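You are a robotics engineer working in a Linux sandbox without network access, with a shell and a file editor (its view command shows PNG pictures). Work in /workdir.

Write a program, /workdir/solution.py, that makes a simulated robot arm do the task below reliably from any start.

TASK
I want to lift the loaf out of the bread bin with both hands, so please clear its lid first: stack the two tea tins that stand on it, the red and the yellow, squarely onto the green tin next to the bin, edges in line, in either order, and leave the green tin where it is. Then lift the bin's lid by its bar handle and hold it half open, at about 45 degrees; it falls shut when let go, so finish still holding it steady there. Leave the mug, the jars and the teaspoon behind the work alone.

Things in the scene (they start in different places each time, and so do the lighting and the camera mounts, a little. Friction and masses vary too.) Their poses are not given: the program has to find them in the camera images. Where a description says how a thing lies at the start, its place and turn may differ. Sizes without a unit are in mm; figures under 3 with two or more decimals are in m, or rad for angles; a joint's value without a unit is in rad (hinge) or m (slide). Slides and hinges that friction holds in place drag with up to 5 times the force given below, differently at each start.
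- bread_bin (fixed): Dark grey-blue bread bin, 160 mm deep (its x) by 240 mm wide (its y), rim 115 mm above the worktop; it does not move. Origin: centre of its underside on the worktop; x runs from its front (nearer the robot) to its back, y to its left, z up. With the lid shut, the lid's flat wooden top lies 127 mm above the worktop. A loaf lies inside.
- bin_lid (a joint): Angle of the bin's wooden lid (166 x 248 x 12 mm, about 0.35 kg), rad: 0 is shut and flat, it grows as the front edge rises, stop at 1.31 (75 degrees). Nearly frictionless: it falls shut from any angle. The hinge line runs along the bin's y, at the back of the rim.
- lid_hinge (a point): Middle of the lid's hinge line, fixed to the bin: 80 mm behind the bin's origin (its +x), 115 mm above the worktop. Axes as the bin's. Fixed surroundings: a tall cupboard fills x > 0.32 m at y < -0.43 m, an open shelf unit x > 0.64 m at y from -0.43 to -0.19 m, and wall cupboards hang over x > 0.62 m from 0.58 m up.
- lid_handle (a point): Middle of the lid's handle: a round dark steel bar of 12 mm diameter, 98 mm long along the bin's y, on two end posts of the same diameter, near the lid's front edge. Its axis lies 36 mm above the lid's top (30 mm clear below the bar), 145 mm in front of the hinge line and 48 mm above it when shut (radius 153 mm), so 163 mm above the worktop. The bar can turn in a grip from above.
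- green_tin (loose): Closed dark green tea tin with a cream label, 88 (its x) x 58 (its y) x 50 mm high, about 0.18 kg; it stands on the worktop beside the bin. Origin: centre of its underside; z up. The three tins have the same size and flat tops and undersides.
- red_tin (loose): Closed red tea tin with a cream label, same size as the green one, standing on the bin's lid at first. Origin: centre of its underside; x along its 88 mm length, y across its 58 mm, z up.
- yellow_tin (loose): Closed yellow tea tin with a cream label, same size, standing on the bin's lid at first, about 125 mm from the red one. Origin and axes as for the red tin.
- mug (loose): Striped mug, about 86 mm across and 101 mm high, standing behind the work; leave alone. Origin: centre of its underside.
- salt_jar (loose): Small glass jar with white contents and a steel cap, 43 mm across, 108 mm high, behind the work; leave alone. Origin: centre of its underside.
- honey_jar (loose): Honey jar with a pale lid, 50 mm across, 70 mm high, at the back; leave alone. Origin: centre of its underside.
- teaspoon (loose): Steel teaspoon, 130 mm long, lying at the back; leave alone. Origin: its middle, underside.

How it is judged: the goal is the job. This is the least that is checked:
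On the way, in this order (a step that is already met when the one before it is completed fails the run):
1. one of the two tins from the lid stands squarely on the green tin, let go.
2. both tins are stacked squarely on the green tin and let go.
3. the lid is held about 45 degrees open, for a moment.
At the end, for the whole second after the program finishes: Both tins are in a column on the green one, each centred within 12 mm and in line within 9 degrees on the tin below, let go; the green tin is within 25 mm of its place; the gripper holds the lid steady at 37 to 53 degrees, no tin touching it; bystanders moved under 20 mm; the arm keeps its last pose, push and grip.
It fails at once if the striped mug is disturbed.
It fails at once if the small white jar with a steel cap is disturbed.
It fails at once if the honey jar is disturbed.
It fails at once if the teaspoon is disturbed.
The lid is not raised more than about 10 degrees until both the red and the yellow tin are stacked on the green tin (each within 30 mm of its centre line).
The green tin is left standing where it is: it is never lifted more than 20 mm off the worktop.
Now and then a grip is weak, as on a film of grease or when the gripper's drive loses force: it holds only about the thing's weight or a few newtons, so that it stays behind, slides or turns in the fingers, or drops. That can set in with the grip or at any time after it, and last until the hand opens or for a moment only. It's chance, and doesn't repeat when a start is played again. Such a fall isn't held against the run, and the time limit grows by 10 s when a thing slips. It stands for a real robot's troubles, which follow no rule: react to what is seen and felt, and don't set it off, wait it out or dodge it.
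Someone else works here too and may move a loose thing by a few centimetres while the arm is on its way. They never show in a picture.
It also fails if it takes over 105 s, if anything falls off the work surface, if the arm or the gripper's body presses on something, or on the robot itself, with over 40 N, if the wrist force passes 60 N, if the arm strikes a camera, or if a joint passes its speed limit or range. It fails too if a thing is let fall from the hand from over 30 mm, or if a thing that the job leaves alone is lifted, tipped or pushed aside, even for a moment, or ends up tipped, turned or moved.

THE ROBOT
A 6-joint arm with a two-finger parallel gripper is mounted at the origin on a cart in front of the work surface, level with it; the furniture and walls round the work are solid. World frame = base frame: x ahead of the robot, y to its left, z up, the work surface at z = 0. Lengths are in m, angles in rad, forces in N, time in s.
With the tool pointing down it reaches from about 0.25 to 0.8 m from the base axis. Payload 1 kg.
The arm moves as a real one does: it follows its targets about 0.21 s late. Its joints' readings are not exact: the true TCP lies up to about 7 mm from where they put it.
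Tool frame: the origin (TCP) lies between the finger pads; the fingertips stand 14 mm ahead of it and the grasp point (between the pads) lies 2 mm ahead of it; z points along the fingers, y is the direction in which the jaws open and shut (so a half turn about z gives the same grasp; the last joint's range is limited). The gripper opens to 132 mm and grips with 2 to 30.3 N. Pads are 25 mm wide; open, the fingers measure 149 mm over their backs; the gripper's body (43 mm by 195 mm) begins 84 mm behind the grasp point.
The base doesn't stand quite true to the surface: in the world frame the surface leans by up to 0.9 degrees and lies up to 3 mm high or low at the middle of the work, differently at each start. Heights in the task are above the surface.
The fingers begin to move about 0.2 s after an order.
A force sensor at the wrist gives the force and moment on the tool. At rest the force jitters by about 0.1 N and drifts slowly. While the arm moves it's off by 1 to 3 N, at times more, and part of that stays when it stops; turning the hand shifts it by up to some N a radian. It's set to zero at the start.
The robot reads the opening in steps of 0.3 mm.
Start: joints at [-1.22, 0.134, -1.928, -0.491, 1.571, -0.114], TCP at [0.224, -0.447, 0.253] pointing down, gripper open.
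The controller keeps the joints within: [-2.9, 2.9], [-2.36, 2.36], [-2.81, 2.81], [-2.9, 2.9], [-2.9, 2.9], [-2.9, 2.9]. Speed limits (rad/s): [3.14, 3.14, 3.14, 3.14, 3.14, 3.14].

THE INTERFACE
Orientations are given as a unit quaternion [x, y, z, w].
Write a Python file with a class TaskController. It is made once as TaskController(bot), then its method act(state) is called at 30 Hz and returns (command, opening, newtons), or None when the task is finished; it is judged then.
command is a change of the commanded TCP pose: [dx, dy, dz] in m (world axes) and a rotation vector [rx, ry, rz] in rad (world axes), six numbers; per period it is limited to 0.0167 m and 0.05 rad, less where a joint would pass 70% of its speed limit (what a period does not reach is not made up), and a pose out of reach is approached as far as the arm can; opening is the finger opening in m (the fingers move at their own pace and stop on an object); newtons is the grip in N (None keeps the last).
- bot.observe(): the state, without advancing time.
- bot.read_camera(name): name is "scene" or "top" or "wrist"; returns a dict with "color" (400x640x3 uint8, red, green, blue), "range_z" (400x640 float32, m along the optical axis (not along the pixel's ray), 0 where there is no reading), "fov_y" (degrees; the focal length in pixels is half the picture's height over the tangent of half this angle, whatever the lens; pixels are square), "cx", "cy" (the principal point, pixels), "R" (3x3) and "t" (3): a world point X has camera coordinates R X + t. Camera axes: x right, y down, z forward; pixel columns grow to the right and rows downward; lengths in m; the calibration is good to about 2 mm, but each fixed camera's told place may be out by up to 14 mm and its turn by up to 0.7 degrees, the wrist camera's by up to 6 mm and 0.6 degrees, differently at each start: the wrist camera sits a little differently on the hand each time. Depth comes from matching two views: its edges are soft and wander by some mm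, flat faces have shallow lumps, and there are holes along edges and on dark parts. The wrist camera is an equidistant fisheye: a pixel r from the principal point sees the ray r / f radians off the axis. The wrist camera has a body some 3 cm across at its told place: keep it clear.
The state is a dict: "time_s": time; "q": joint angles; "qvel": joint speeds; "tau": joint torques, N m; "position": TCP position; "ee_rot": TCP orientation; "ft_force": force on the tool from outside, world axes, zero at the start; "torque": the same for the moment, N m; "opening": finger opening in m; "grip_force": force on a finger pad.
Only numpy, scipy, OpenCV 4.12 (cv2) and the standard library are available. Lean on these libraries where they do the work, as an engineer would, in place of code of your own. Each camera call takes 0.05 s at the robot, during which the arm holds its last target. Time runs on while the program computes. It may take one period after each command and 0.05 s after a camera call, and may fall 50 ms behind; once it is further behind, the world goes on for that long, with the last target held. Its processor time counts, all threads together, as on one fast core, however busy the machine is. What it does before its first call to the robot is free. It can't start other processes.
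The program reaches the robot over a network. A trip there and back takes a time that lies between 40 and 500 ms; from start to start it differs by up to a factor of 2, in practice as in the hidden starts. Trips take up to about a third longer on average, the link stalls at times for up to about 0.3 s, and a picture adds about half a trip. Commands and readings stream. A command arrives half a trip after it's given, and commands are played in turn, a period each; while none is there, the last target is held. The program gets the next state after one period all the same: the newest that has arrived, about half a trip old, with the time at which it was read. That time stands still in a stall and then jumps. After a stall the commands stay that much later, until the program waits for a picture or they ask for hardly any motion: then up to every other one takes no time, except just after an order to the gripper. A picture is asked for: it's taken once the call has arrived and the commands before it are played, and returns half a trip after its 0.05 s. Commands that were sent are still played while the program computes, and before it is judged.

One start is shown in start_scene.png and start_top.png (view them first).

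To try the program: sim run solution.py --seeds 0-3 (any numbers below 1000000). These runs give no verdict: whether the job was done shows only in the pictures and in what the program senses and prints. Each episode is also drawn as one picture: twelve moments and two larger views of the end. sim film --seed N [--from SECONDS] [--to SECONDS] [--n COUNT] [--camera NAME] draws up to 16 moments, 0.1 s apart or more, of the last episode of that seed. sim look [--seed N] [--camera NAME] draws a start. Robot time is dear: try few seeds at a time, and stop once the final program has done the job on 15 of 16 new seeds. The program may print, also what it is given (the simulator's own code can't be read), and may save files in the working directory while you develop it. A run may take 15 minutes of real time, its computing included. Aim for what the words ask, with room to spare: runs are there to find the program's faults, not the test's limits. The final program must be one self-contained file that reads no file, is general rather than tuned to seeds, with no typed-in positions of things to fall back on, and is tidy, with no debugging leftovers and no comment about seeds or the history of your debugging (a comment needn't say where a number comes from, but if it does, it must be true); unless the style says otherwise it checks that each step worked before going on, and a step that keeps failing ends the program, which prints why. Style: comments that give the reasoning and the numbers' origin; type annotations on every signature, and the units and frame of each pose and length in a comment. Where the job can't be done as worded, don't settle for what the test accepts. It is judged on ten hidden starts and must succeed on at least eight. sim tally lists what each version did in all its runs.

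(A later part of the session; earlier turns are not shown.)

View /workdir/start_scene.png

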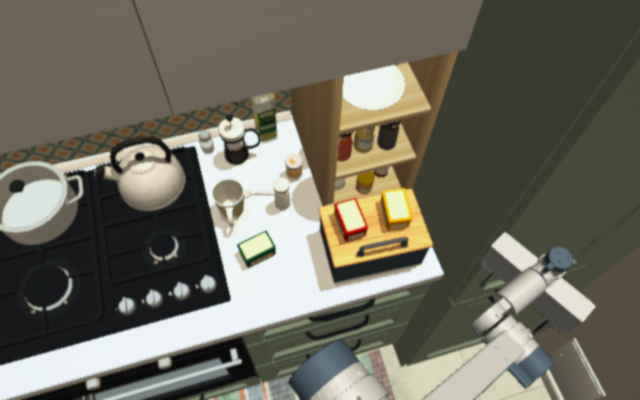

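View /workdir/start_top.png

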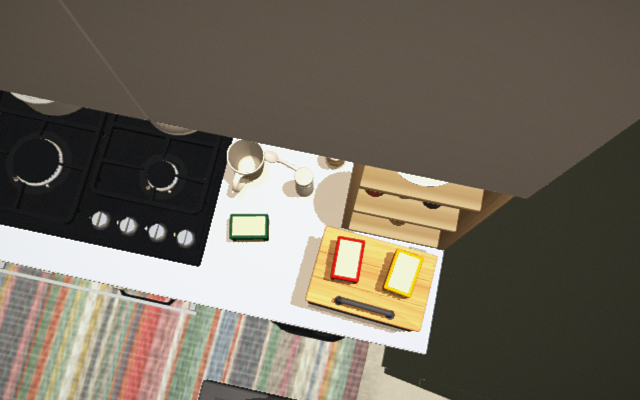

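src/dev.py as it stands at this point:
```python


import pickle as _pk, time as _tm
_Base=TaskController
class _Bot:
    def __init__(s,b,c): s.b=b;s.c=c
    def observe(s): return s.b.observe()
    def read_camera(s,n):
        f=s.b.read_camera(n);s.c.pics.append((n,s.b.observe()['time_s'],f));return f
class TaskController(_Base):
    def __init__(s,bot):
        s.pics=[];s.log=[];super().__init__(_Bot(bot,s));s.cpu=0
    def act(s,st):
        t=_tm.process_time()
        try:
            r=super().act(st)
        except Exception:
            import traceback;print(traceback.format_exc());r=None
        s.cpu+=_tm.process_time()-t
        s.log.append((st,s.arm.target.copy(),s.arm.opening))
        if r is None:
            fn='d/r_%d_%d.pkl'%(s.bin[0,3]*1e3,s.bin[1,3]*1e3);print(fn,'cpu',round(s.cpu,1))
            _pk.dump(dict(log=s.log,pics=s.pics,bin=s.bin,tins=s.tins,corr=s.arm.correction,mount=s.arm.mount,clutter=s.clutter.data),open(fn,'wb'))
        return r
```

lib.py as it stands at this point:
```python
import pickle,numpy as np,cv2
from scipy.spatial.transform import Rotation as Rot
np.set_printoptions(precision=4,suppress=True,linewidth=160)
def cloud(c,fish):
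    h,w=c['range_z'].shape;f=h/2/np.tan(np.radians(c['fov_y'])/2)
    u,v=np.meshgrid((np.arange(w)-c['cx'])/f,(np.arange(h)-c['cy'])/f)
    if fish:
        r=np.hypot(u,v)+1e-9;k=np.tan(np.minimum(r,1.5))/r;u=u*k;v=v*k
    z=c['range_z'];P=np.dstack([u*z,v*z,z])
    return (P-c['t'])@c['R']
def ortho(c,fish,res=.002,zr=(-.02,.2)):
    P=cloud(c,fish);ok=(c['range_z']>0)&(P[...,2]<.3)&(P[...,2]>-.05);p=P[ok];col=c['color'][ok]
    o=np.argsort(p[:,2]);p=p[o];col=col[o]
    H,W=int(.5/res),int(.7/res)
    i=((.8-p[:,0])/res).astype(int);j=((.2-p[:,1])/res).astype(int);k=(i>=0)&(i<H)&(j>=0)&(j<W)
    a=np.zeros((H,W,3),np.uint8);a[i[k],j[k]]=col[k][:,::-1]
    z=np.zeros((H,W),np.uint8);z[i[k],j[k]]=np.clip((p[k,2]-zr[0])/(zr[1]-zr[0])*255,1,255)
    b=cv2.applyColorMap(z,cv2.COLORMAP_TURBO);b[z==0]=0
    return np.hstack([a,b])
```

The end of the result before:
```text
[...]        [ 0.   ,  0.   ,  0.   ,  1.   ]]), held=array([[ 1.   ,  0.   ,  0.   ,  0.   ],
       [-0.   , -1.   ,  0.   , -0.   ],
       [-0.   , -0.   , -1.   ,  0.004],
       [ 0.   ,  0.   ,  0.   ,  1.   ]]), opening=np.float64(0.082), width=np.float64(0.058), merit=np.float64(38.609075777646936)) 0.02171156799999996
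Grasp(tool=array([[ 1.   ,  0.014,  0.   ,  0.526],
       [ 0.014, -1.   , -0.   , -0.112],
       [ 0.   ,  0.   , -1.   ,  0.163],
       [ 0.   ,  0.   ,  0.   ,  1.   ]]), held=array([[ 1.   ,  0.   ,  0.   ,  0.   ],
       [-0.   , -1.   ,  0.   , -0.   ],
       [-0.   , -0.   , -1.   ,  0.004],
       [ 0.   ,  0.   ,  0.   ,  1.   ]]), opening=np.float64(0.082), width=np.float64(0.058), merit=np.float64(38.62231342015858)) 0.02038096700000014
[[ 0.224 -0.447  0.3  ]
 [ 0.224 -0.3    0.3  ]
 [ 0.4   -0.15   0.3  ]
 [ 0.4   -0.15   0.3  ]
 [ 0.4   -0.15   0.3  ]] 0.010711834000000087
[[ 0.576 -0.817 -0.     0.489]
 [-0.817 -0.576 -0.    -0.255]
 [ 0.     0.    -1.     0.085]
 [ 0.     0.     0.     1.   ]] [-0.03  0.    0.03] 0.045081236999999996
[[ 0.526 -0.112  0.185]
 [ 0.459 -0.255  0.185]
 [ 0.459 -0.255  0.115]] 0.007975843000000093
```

```bash
cd /workdir; sim run dev.py --seeds 0-2
```

```text
seed 0: ran (37.53 s, 0.46 s of it while the program computed)
  peaks (forces smoothed over 0.04 s; joint_speed as a share of its limit): {'wrist_N': 50.0, 'joint_speed': 0.49}
  printed:
     14.7 s  the yellow tin stands 0.8 mm and 0.3 degrees off
     27.4 s  the red tin stands 1.1 mm and 0.5 degrees off
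     35.6 s  lid 45.09259782360586
    d/r_523_-47.pkl cpu 0.9
seed 1: ran (40.57 s, 0.52 s of it while the program computed)
  peaks (forces smoothed over 0.04 s; joint_speed as a share of its limit): {'wrist_N': 18.27, 'joint_speed': 0.37}
  printed:
     15.7 s  the yellow tin stands 1.8 mm and 0.0 degrees off
     29.9 s  the red tin stands 3.0 mm and 0.9 degrees off
     38.4 s  lid 44.813818557126964
    d/r_514_-285.pkl cpu 1.0
seed 2: ran (39.25 s, 0.41 s of it while the program computed)
  peaks (forces smoothed over 0.04 s; joint_speed as a share of its limit): {'wrist_N': 25.3, 'joint_speed': 0.55}
  printed:
     16.2 s  the red tin stands 1.3 mm and 0.2 degrees off
     28.9 s  the yellow tin stands 1.9 mm and 0.3 degrees off
     37.2 s  lid 44.9662015430006
    d/r_520_-274.pkl cpu 0.9
seed 0 drawn, picture: /workdir/pics/film_10_0.png
seed 1 drawn, picture: /workdir/pics/film_10_1.png
seed 2 drawn, picture: /workdir/pics/film_10_2.png
3 run
```

View /workdir/pics/film_10_1.png

```bash
cd /workdir; cat > lg.py <<'E'
import sys
from lib import *
d=pickle.load(open(sys.argv[1],'rb'));a,b,k=float(sys.argv[2]),float(sys.argv[3]),int(sys.argv[4])
for st,T,o in [l for l in d['log'] if a<=l[0]['time_s']<=b][::k]:
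    print('%.2f'%st['time_s'],(T[:3,3]*1000).round(1),((st['position']-T[:3,3])*1000).round(1),'F',st['ft_force'].round(1),'o %.1f %.1f g %.1f'%(o*1000,st['opening']*1000,st['grip_force']))
E
python3 lg.py d/r_523_-47.pkl 4.5 15 4;  python3 lg.py d/r_523_-47.pkl 29.5 37 3
```

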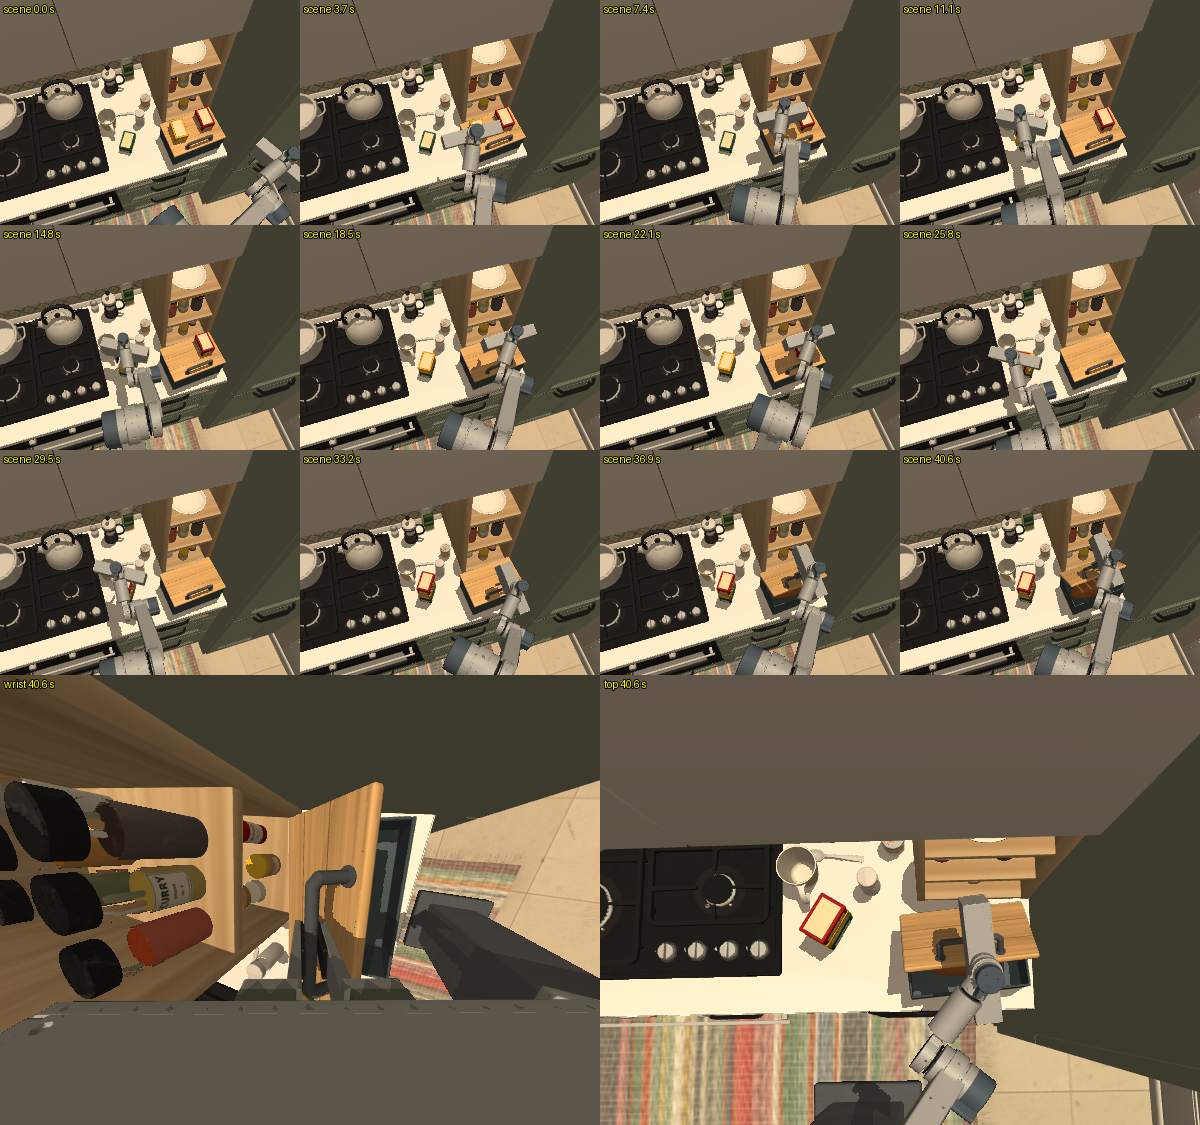

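```text
4.50 [ 529.5 -106.7  222. ] [-13.   -4.9  12.1] F [-4.1 -1.6 -1.1] o 82.0 82.0 g 0.0
4.63 [ 529.5 -106.7  222. ] [-3.4 -1.3  3.7] F [-4.5 -1.4 -0.6] o 82.0 82.0 g 0.0
4.98 [ 529.8 -106.6  221.1] [-0.5 -0.5  2. ] F [-5.  -1.7 -0.3] o 82.0 82.0 g 0.0
5.12 [ 531.9 -106.4  214.6] [-2.4 -0.6  8.3] F [-5.3 -1.8 -0.2] o 82.0 82.0 g 0.0
5.26 [ 532.5 -106.4  212.4] [-3.  -0.5  9.7] F [-5.1 -2.1  0.2] o 82.0 82.0 g 0.0
5.40 [ 532.5 -106.4  208.1] [-1.4 -0.5 11. ] F [-5.3 -1.4 -0.5] o 82.0 82.0 g 0.0
5.53 [ 532.5 -106.4  195.8] [ 0.3 -0.5 19.9] F [-4.9 -2.  -0.2] o 82.0 82.0 g 0.0
5.67 [ 532.5 -106.4  182.5] [ 1.5 -0.7 30.8] F [-4.6 -1.8  0.7] o 82.0 82.0 g 0.0
5.79 [ 532.5 -106.4  169.5] [ 1.  -0.5 35.5] F [-4.8 -2.4  0.5] o 82.0 82.0 g 0.0
5.92 [ 532.5 -106.4  162.8] [ 0.4 -0.3 29.7] F [-4.6 -1.9  0.7] o 82.0 82.0 g 0.0
6.06 [ 532.5 -106.4  162.5] [ 0.2 -0.2 17.1] F [-4.7 -1.6 -0.2] o 82.0 82.0 g 0.0
6.20 [ 532.5 -106.4  162.5] [-0.2 -0.1  6.1] F [-5.  -1.9 -0.1] o 73.0 82.0 g 0.0
6.33 [ 532.5 -106.4  162.5] [-0.  -0.2  2.3] F [-5.3 -1.9  0.1] o 61.0 82.0 g 0.0
6.47 [ 532.5 -106.4  162.5] [ 0.2 -0.2  1.4] F [-5.2 -1.7  0.1] o 0.0 82.0 g 0.0
6.59 [ 532.5 -106.4  162.5] [ 0.2 -0.3  1. ] F [-5.1 -1.6 -0.1] o 0.0 73.4 g 0.0
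6.73 [ 532.5 -106.4  162.5] [ 0.2 -0.2  0.8] F [-4.9 -1.7  0.1] o 0.0 61.1 g 0.0
6.87 [ 532.5 -106.4  162.5] [ 0.1 -0.2  0.7] F [-5.8 -1.4  0.8] o 0.0 58.0 g 16.0
6.98 [ 532.5 -106.4  164.8] [ 0.2 -0.2 -1.6] F [-5.8 -1.3  0.9] o 0.0 58.0 g 16.0
7.13 [ 532.5 -106.4  175. ] [  0.2  -0.2 -11.8] F [-5.8 -1.4  0.8] o 0.0 58.0 g 16.0
7.27 [ 532.5 -106.4  183.5] [  0.1  -0.2 -20.3] F [-5.3 -1.5  0.8] o 0.0 58.0 g 16.0
7.38 [ 532.5 -106.4  184.5] [ -2.    0.3 -20.9] F [-4.8 -1.9 -1.5] o 0.0 58.0 g 16.0
7.53 [ 532.5 -106.4  184.5] [ -1.8   0.3 -10.7] F [-4.8 -1.3 -1.7] o 0.0 58.0 g 16.0
7.67 [ 532.5 -106.4  184.5] [-0.2 -0.2 -2.7] F [-5.1 -1.6 -1.9] o 0.0 58.0 g 16.0
7.79 [ 532.5 -106.5  184.5] [-0.3 -0.  -1.1] F [-4.8 -1.4 -2. ] o 0.0 58.0 g 16.0
8.42 [ 528.3 -115.1  184.5] [4.3 8.4 0.4] F [-4.9 -1.6 -1.8] o 0.0 58.0 g 16.0
8.55 [ 516.5 -139.2  184.5] [16.  32.6  0.5] F [-5.1 -1.7 -1.9] o 0.0 58.0 g 16.0
8.69 [ 503.7 -165.5  184.5] [28.3 55.8  2.1] F [-4.6 -1.  -1.6] o 0.0 58.0 g 16.0
8.82 [ 490.9 -191.7  184.5] [34.1 66.6  2.7] F [-4.4 -0.5 -3.2] o 0.0 58.0 g 16.0
8.93 [ 478.1 -218.   184.5] [38.6 75.5  2.5] F [-5.8 -0.7 -1.5] o 0.0 58.0 g 16.0
9.08 [ 466.4 -242.1  184.5] [37.5 72.4  2.5] F [-4.5 -1.  -1.1] o 0.0 58.0 g 16.0
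9.22 [ 462.2 -250.7  184.5] [29.4 55.2  2.6] F [-3.2 -1.1 -2.7] o 0.0 58.0 g 16.0
9.34 [ 462.2 -250.8  181.2] [18.  31.3  5.8] F [-1.3  0.1 -1.9] o 0.0 58.0 g 16.0
9.45 [ 462.2 -250.8  154.3] [10.1 15.1 32.8] F [-1.5 -0.3 -1.1] o 0.0 58.0 g 16.0
9.61 [ 462.2 -250.8  121.8] [ 4.9  4.4 65.3] F [-0.3 -0.4 -1. ] o 0.0 58.0 g 16.0
9.76 [ 462.2 -250.8  114.5] [ 3.6  1.  64.4] F [-0.5  0.  -0.6] o 0.0 58.0 g 16.0
9.89 [ 462.2 -250.8  114.5] [ 3.   0.3 38.8] F [-1.8  0.1 -2.1] o 0.0 58.0 g 16.0
10.02 [ 462.2 -250.8  114.5] [ 1.5  1.  15.9] F [-1.5  1.  -3.6] o 0.0 58.0 g 16.0
10.16 [ 462.2 -250.8  114.5] [1.3 0.6 6.1] F [-0.7  0.8 -2.3] o 0.0 58.0 g 16.0
10.58 [ 467.6 -251.5  113.7] [-5.1  0.4  2. ] F [-0.8  0.3 -1.7] o 0.0 58.0 g 16.0
10.70 [ 486.7 -253.6  110.8] [-24.3   2.5   4.5] F [-0.5  0.3 -1.5] o 0.0 58.0 g 16.0
10.85 [ 492.1 -254.3  110. ] [-28.9   2.5   3. ] F [-2.   0.1 -1.9] o 0.0 58.0 g 16.0
10.98 [ 492.1 -254.3  108.6] [-16.3  -0.6   3.3] F [-0.4 -0.3 -1.9] o 0.0 58.0 g 16.0
11.12 [ 492.1 -254.3  102.3] [-5.4 -1.   8.5] F [-1.1 -0.4 -2.1] o 0.0 58.0 g 16.0
11.25 [ 492.1 -254.3   94.7] [-1.9 -0.3 14.9] F [-1.   0.2 -1.7] o 0.0 58.0 g 16.0
11.36 [ 492.1 -254.3   89.6] [-1.3  0.1 17.2] F [-1.4  0.2 -1.8] o 0.0 58.0 g 16.0
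11.51 [ 492.1 -254.3   89. ] [ 0.1 -0.4 11.7] F [-0.9  0.3 -2.4] o 0.0 58.0 g 16.0
11.65 [ 492.1 -254.3   89. ] [ 1.  -0.9  5.8] F [-0.8  0.3 -1.4] o 0.0 58.0 g 16.0
11.77 [ 492.1 -254.3   89. ] [ 1.3 -1.1  3.2] F [-0.9 -0.1 -1.8] o 0.0 58.0 g 16.0
11.91 [ 492.1 -254.3   89. ] [ 0.6 -0.6  1.5] F [-0.6  0.2 -1.7] o 0.0 58.0 g 16.0
12.05 [ 492.1 -254.3   89. ] [ 0.4 -0.4  1.1] F [-0.8  0.2 -2.1] o 0.0 58.0 g 16.0
12.18 [ 492.1 -254.3   88.1] [ 0.3 -0.3  1.7] F [-0.7  0.3 -1.9] o 0.0 58.0 g 16.0
12.32 [ 492.1 -254.3   86.9] [ 0.2 -0.3  2.7] F [-0.7  0.3 -2. ] o 0.0 58.0 g 16.0
12.45 [ 492.1 -254.3   85.7] [ 0.2 -0.3  3.5] F [-1.   0.3 -1.7] o 0.0 58.0 g 16.0
12.58 [ 492.1 -254.3   84.5] [ 0.1 -0.2  3.6] F [-0.6  0.5 -1.9] o 0.0 58.0 g 16.0
12.71 [ 492.1 -254.3   83.3] [ 0.1 -0.2  3.7] F [-0.8  0.3 -1.7] o 0.0 58.0 g 16.0
12.85 [ 492.1 -254.3   82.1] [ 0.1 -0.2  3.7] F [-0.9  0.4 -1.7] o 0.0 58.0 g 16.0
12.97 [ 492.1 -254.3   85.4] [ 0.5 -0.5 -0. ] F [-1.6  0.9  3.9] o 82.0 58.0 g 16.0
13.12 [ 492.1 -254.3   85.4] [ 1.1 -0.8 -0.1] F [-2.4  1.4  8.5] o 82.0 58.0 g 16.0
13.23 [ 492.1 -254.3   85.4] [ 1.1 -0.8 -0.1] F [-2.3  1.5  8.4] o 82.0 58.0 g 16.0
13.37 [ 492.1 -254.3   85.4] [ 0.2 -0.3 -1. ] F [-1.3  0.6 -0.3] o 82.0 71.2 g 0.0
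13.51 [ 492.1 -254.3   89.8] [-0.2 -0.1 -5.7] F [-1.2  0.5  0.1] o 82.0 81.4 g 0.0
13.65 [ 492.1 -254.3  109.4] [ -0.4   0.1 -25.5] F [-1.2  0.4 -0.2] o 82.0 82.0 g 0.0
13.76 [ 492.1 -254.3  132.8] [ -0.5   0.2 -47.5] F [-0.8  0.2 -0.4] o 82.0 82.0 g 0.0
13.91 [ 492.1 -254.3  144.8] [ -2.2   1.3 -50.3] F [-1.5 -0.  -0.6] o 82.0 82.0 g 0.0
14.04 [ 492.1 -254.3  145.4] [ -1.8   1.  -31.9] F [-1.2  0.8 -0. ] o 82.0 82.0 g 0.0
14.18 [ 492.1 -254.3  145.4] [ -0.8   0.4 -12. ] F [-1.1  0.5  0.7] o 82.0 82.0 g 0.0
14.29 [ 492.1 -254.3  145.4] [-0.5  0.2 -4.5] F [-0.8  0.5  0.3] o 82.0 82.0 g 0.0
14.72 [ 492.1 -254.3  146.5] [-0.2 -0.1 -1.2] F [-1.   0.  -0.3] o 82.0 82.0 g 0.0
14.87 [ 492.1 -254.3  165.8] [ -0.1  -0.1 -20.2] F [-1.   0.2 -0.4] o 82.0 82.0 g 0.0
14.98 [ 492.1 -254.3  202.4] [ -0.2  -0.  -56.3] F [-1.2  0.3 -0.7] o 82.0 82.0 g 0.0
29.51 [454.1 -40.7 199.5] [ 5.3  0.6 24.5] F [ 2.2 -0.6  1.1] o 50.0 50.1 g 0.0
29.62 [454.7 -40.7 196.5] [ 2.5  1.2 18.1] F [ 1.9 -0.1 -0.5] o 50.0 50.1 g 0.0
29.71 [455.8 -40.8 189.9] [-0.7  1.8 16.8] F [ 2.6 -0.9 -0.5] o 50.0 50.1 g 0.0
29.81 [457.1 -41.  182.6] [-2.4  2.  20.2] F [ 2.3 -0.1  0.6] o 50.0 50.1 g 0.0
29.91 [458.4 -41.1 175.2] [-3.2  1.5 24.9] F [ 2.6 -0.7  0.2] o 50.0 50.1 g 0.0
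30.02 [459.6 -41.2 168.6] [-3.6  0.8 26.1] F [ 2.5 -1.   0.3] o 50.0 50.1 g 0.0
30.12 [460.1 -41.3 165.6] [-3.3  0.4 22.2] F [ 2.2 -1.2  1.2] o 50.0 50.1 g 0.0
30.15 [460.1 -41.3 165.3] [-3.1  0.3 20. ] F [ 2.  -1.1  0.9] o 50.0 50.1 g 0.0
30.15 [460.1 -41.3 165.3] [-3.1  0.3 20. ] F [ 2.  -1.1  0.9] o 50.0 50.1 g 0.0
30.42 [460.1 -41.3 165.3] [-0.9 -0.2  3.8] F [ 2.9 -1.2  0.2] o 50.0 50.1 g 0.0
30.52 [460.1 -41.3 165.3] [-0.4 -0.3  2.3] F [ 2.7 -1.2  0.6] o 50.0 50.1 g 0.0
30.60 [460.1 -41.3 165.3] [-0.1 -0.3  1.7] F [ 2.7 -1.3  0.7] o 50.0 50.1 g 0.0
30.70 [460.1 -41.3 165.3] [ 0.1 -0.4  1.1] F [ 2.5 -0.9  0.6] o 50.0 50.1 g 0.0
30.81 [460.1 -41.3 165.3] [ 0.1 -0.4  0.9] F [ 2.3 -1.   0.9] o 44.0 50.1 g 0.0
30.89 [460.1 -41.3 165.3] [ 0.1 -0.4  0.8] F [ 2.4 -1.1  0.9] o 35.0 50.1 g 0.0
31.02 [460.1 -41.3 165.3] [ 0.1 -0.4  0.6] F [ 2.5 -1.   0.7] o 26.0 50.1 g 0.0
31.11 [460.1 -41.3 165.3] [ 0.1 -0.3  0.6] F [ 2.5 -1.1  0.7] o 17.0 50.1 g 0.0
31.22 [460.1 -41.3 165.3] [ 0.1 -0.4  0.5] F [ 2.6 -1.1  0.9] o 8.0 43.7 g 0.0
31.32 [460.1 -41.3 165.3] [ 0.1 -0.3  0.5] F [ 2.6 -1.   0.9] o 0.0 35.2 g 0.0
31.41 [460.1 -41.3 165.3] [ 0.1 -0.3  0.5] F [ 2.6 -1.   0.9] o 0.0 26.7 g 0.0
31.50 [460.1 -41.3 165.3] [ 0.1 -0.3  0.5] F [ 2.6 -1.   0.8] o 0.0 18.4 g 0.0
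31.61 [460.1 -41.3 165.3] [-0.9 -0.3 -0.1] F [-22.4   0.7  27.9] o 0.0 11.8 g 15.9
31.71 [460.2 -41.3 165.5] [-1.  -0.2 -0.2] F [-22.1   0.4  24.8] o 0.0 11.8 g 16.0
31.82 [460.7 -41.3 167. ] [-1.5 -0.2 -1.8] F [-22.    0.4  25.1] o 0.0 11.8 g 16.0
31.82 [461.9 -41.4 170.3] [-2.6 -0.1 -5.1] F [-22.    0.4  25.1] o 0.0 11.8 g 16.0
32.01 [463.3 -41.6 174. ] [-4.1  0.1 -8.8] F [-22.2   0.4  25. ] o 0.0 11.8 g 16.0
32.11 [464.8 -41.7 177.6] [ -5.6   0.2 -12.4] F [-22.1   0.4  24.9] o 0.0 11.8 g 16.0
32.22 [466.4 -41.9 181.3] [ -7.2   0.4 -16. ] F [-21.1   0.2  25.4] o 0.0 11.8 g 16.0
32.30 [468.1 -42.  184.8] [ -9.    0.5 -19.5] F [-3.  -2.7  9.7] o 0.0 11.8 g 16.0
32.41 [469.9 -42.2 188.4] [-10.7   0.7 -22.6] F [ 5.5 -3.2 -3.5] o 0.0 11.8 g 16.0
32.50 [471.7 -42.4 191.8] [-11.7   0.8 -23.5] F [ 2.2 -0.1 -3.3] o 0.0 11.8 g 16.0
32.62 [473.7 -42.6 195.3] [-11.8   0.7 -21.6] F [-4.8  1.3 -0.1] o 0.0 11.8 g 16.0
32.72 [475.8 -42.8 198.6] [-12.3   0.7 -20.8] F [-6.3  3.2  1. ] o 0.0 11.8 g 16.0
32.81 [477.9 -43.  202. ] [-13.2   0.8 -21.1] F [-9.1  4.2  2.2] o 0.0 11.8 g 16.0
32.89 [480.1 -43.2 205.2] [-14.3   0.9 -21.7] F [-12.8   3.8   4.1] o 0.0 11.8 g 16.0
33.01 [482.4 -43.4 208.4] [-14.8   0.9 -21.1] F [-16.8   3.9   6.6] o 0.0 11.8 g 16.0
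33.12 [484.8 -43.7 211.6] [-15.4   0.9 -20.7] F [-21.5   4.6  10. ] o 0.0 11.8 g 16.0
33.21 [487.3 -43.9 214.6] [-16.3   1.  -20.7] F [-25.4   5.   13.1] o 0.0 11.8 g 16.0
33.29 [489.8 -44.2 217.7] [-17.3   1.1 -20.8] F [-30.2   5.7  16.6] o 0.0 11.8 g 16.0
33.41 [492.5 -44.4 220.6] [-17.2   1.1 -19.5] F [-32.2   5.2  19. ] o 0.0 12.1 g 16.0
33.50 [495.1 -44.7 223.5] [-17.4   1.  -18.8] F [-32.7   6.   20.5] o 0.0 12.9 g 16.0
33.60 [497.9 -45.  226.3] [-17.3   1.  -17.7] F [-32.4   5.3  21.8] o 0.0 13.8 g 16.0
33.71 [500.8 -45.2 229. ] [-16.9   0.9 -16.2] F [-33.1   5.8  24.1] o 0.0 14.3 g 16.0
33.82 [503.7 -45.5 231.7] [-16.5   0.9 -14.7] F [-32.8   5.6  26.6] o 0.0 14.8 g 16.0
33.92 [506.7 -45.8 234.3] [-16.3   0.8 -13.3] F [-34.    5.7  29. ] o 0.0 15.1 g 16.0
34.02 [509.7 -46.1 236.8] [-16.    0.7 -11.8] F [-35.    6.1  31.6] o 0.0 15.1 g 16.0
34.11 [512.8 -46.4 239.2] [-15.8   0.7 -10.3] F [-35.2   6.5  34.1] o 0.0 14.6 g 16.0
34.21 [516.  -46.7 241.5] [-16.2   0.6  -9.9] F [-6.5  2.8  5. ] o 0.0 11.8 g 16.0
34.31 [519.2 -47.1 243.8] [-16.8   0.6  -9.6] F [-7.3  2.8  6.4] o 0.0 11.8 g 16.0
34.39 [522.5 -47.4 246. ] [-17.5   0.7  -9.3] F [-7.7  2.4  7.1] o 0.0 11.8 g 16.0
34.39 [525.8 -47.7 248.1] [-20.8   1.  -11.4] F [-7.7  2.4  7.1] o 0.0 11.8 g 16.0
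34.62 [529.2 -48.  250.1] [-17.    0.6  -7.2] F [-7.2  2.5  8. ] o 0.0 11.8 g 16.0
34.72 [532.7 -48.4 252. ] [-17.2   0.6  -6.5] F [-6.5  2.3  8.6] o 0.0 11.8 g 16.0
34.82 [535.3 -48.6 253.4] [-16.5   0.5  -5.5] F [-6.2  2.5  8.5] o 0.0 11.8 g 16.0
34.92 [536.2 -48.7 253.8] [-13.9   0.2  -3.5] F [-6.   2.5  8. ] o 0.0 11.8 g 16.0
35.02 [536.2 -48.7 253.8] [-10.5  -0.1  -1.2] F [-5.5  2.   7.5] o 0.0 11.8 g 16.0
35.11 [536.2 -48.7 253.8] [-7.4 -0.4  0.8] F [-4.6  1.7  8.1] o 0.0 11.8 g 16.0
35.21 [536.2 -48.7 253.8] [-4.1 -0.7  2.7] F [-4.7  1.8  8.2] o 0.0 11.8 g 16.0
35.31 [536.2 -48.7 253.8] [-1.6 -1.   4.1] F [-5.   1.7  8.5] o 0.0 11.8 g 16.0
35.62 [536.2 -48.7 253.8] [ 0.3 -1.2  5.2] F [-2.8  1.1  6.4] o 0.0 11.8 g 16.0
35.73 [536.2 -48.7 253.8] [ 0.4 -1.2  5.2] F [-3.5  1.7  7.4] o 0.0 11.8 g 16.0
35.83 [536.2 -48.7 253.8] [ 0.5 -1.2  5.2] F [-4.   1.8  7.3] o 0.0 11.8 g 16.0
35.93 [536.2 -48.7 253.8] [ 0.5 -1.2  5.2] F [-4.1  1.7  7.4] o 0.0 11.8 g 16.0
36.02 [536.2 -48.7 253.8] [ 0.5 -1.2  5.2] F [-4.   1.5  7.7] o 0.0 11.8 g 16.0
```

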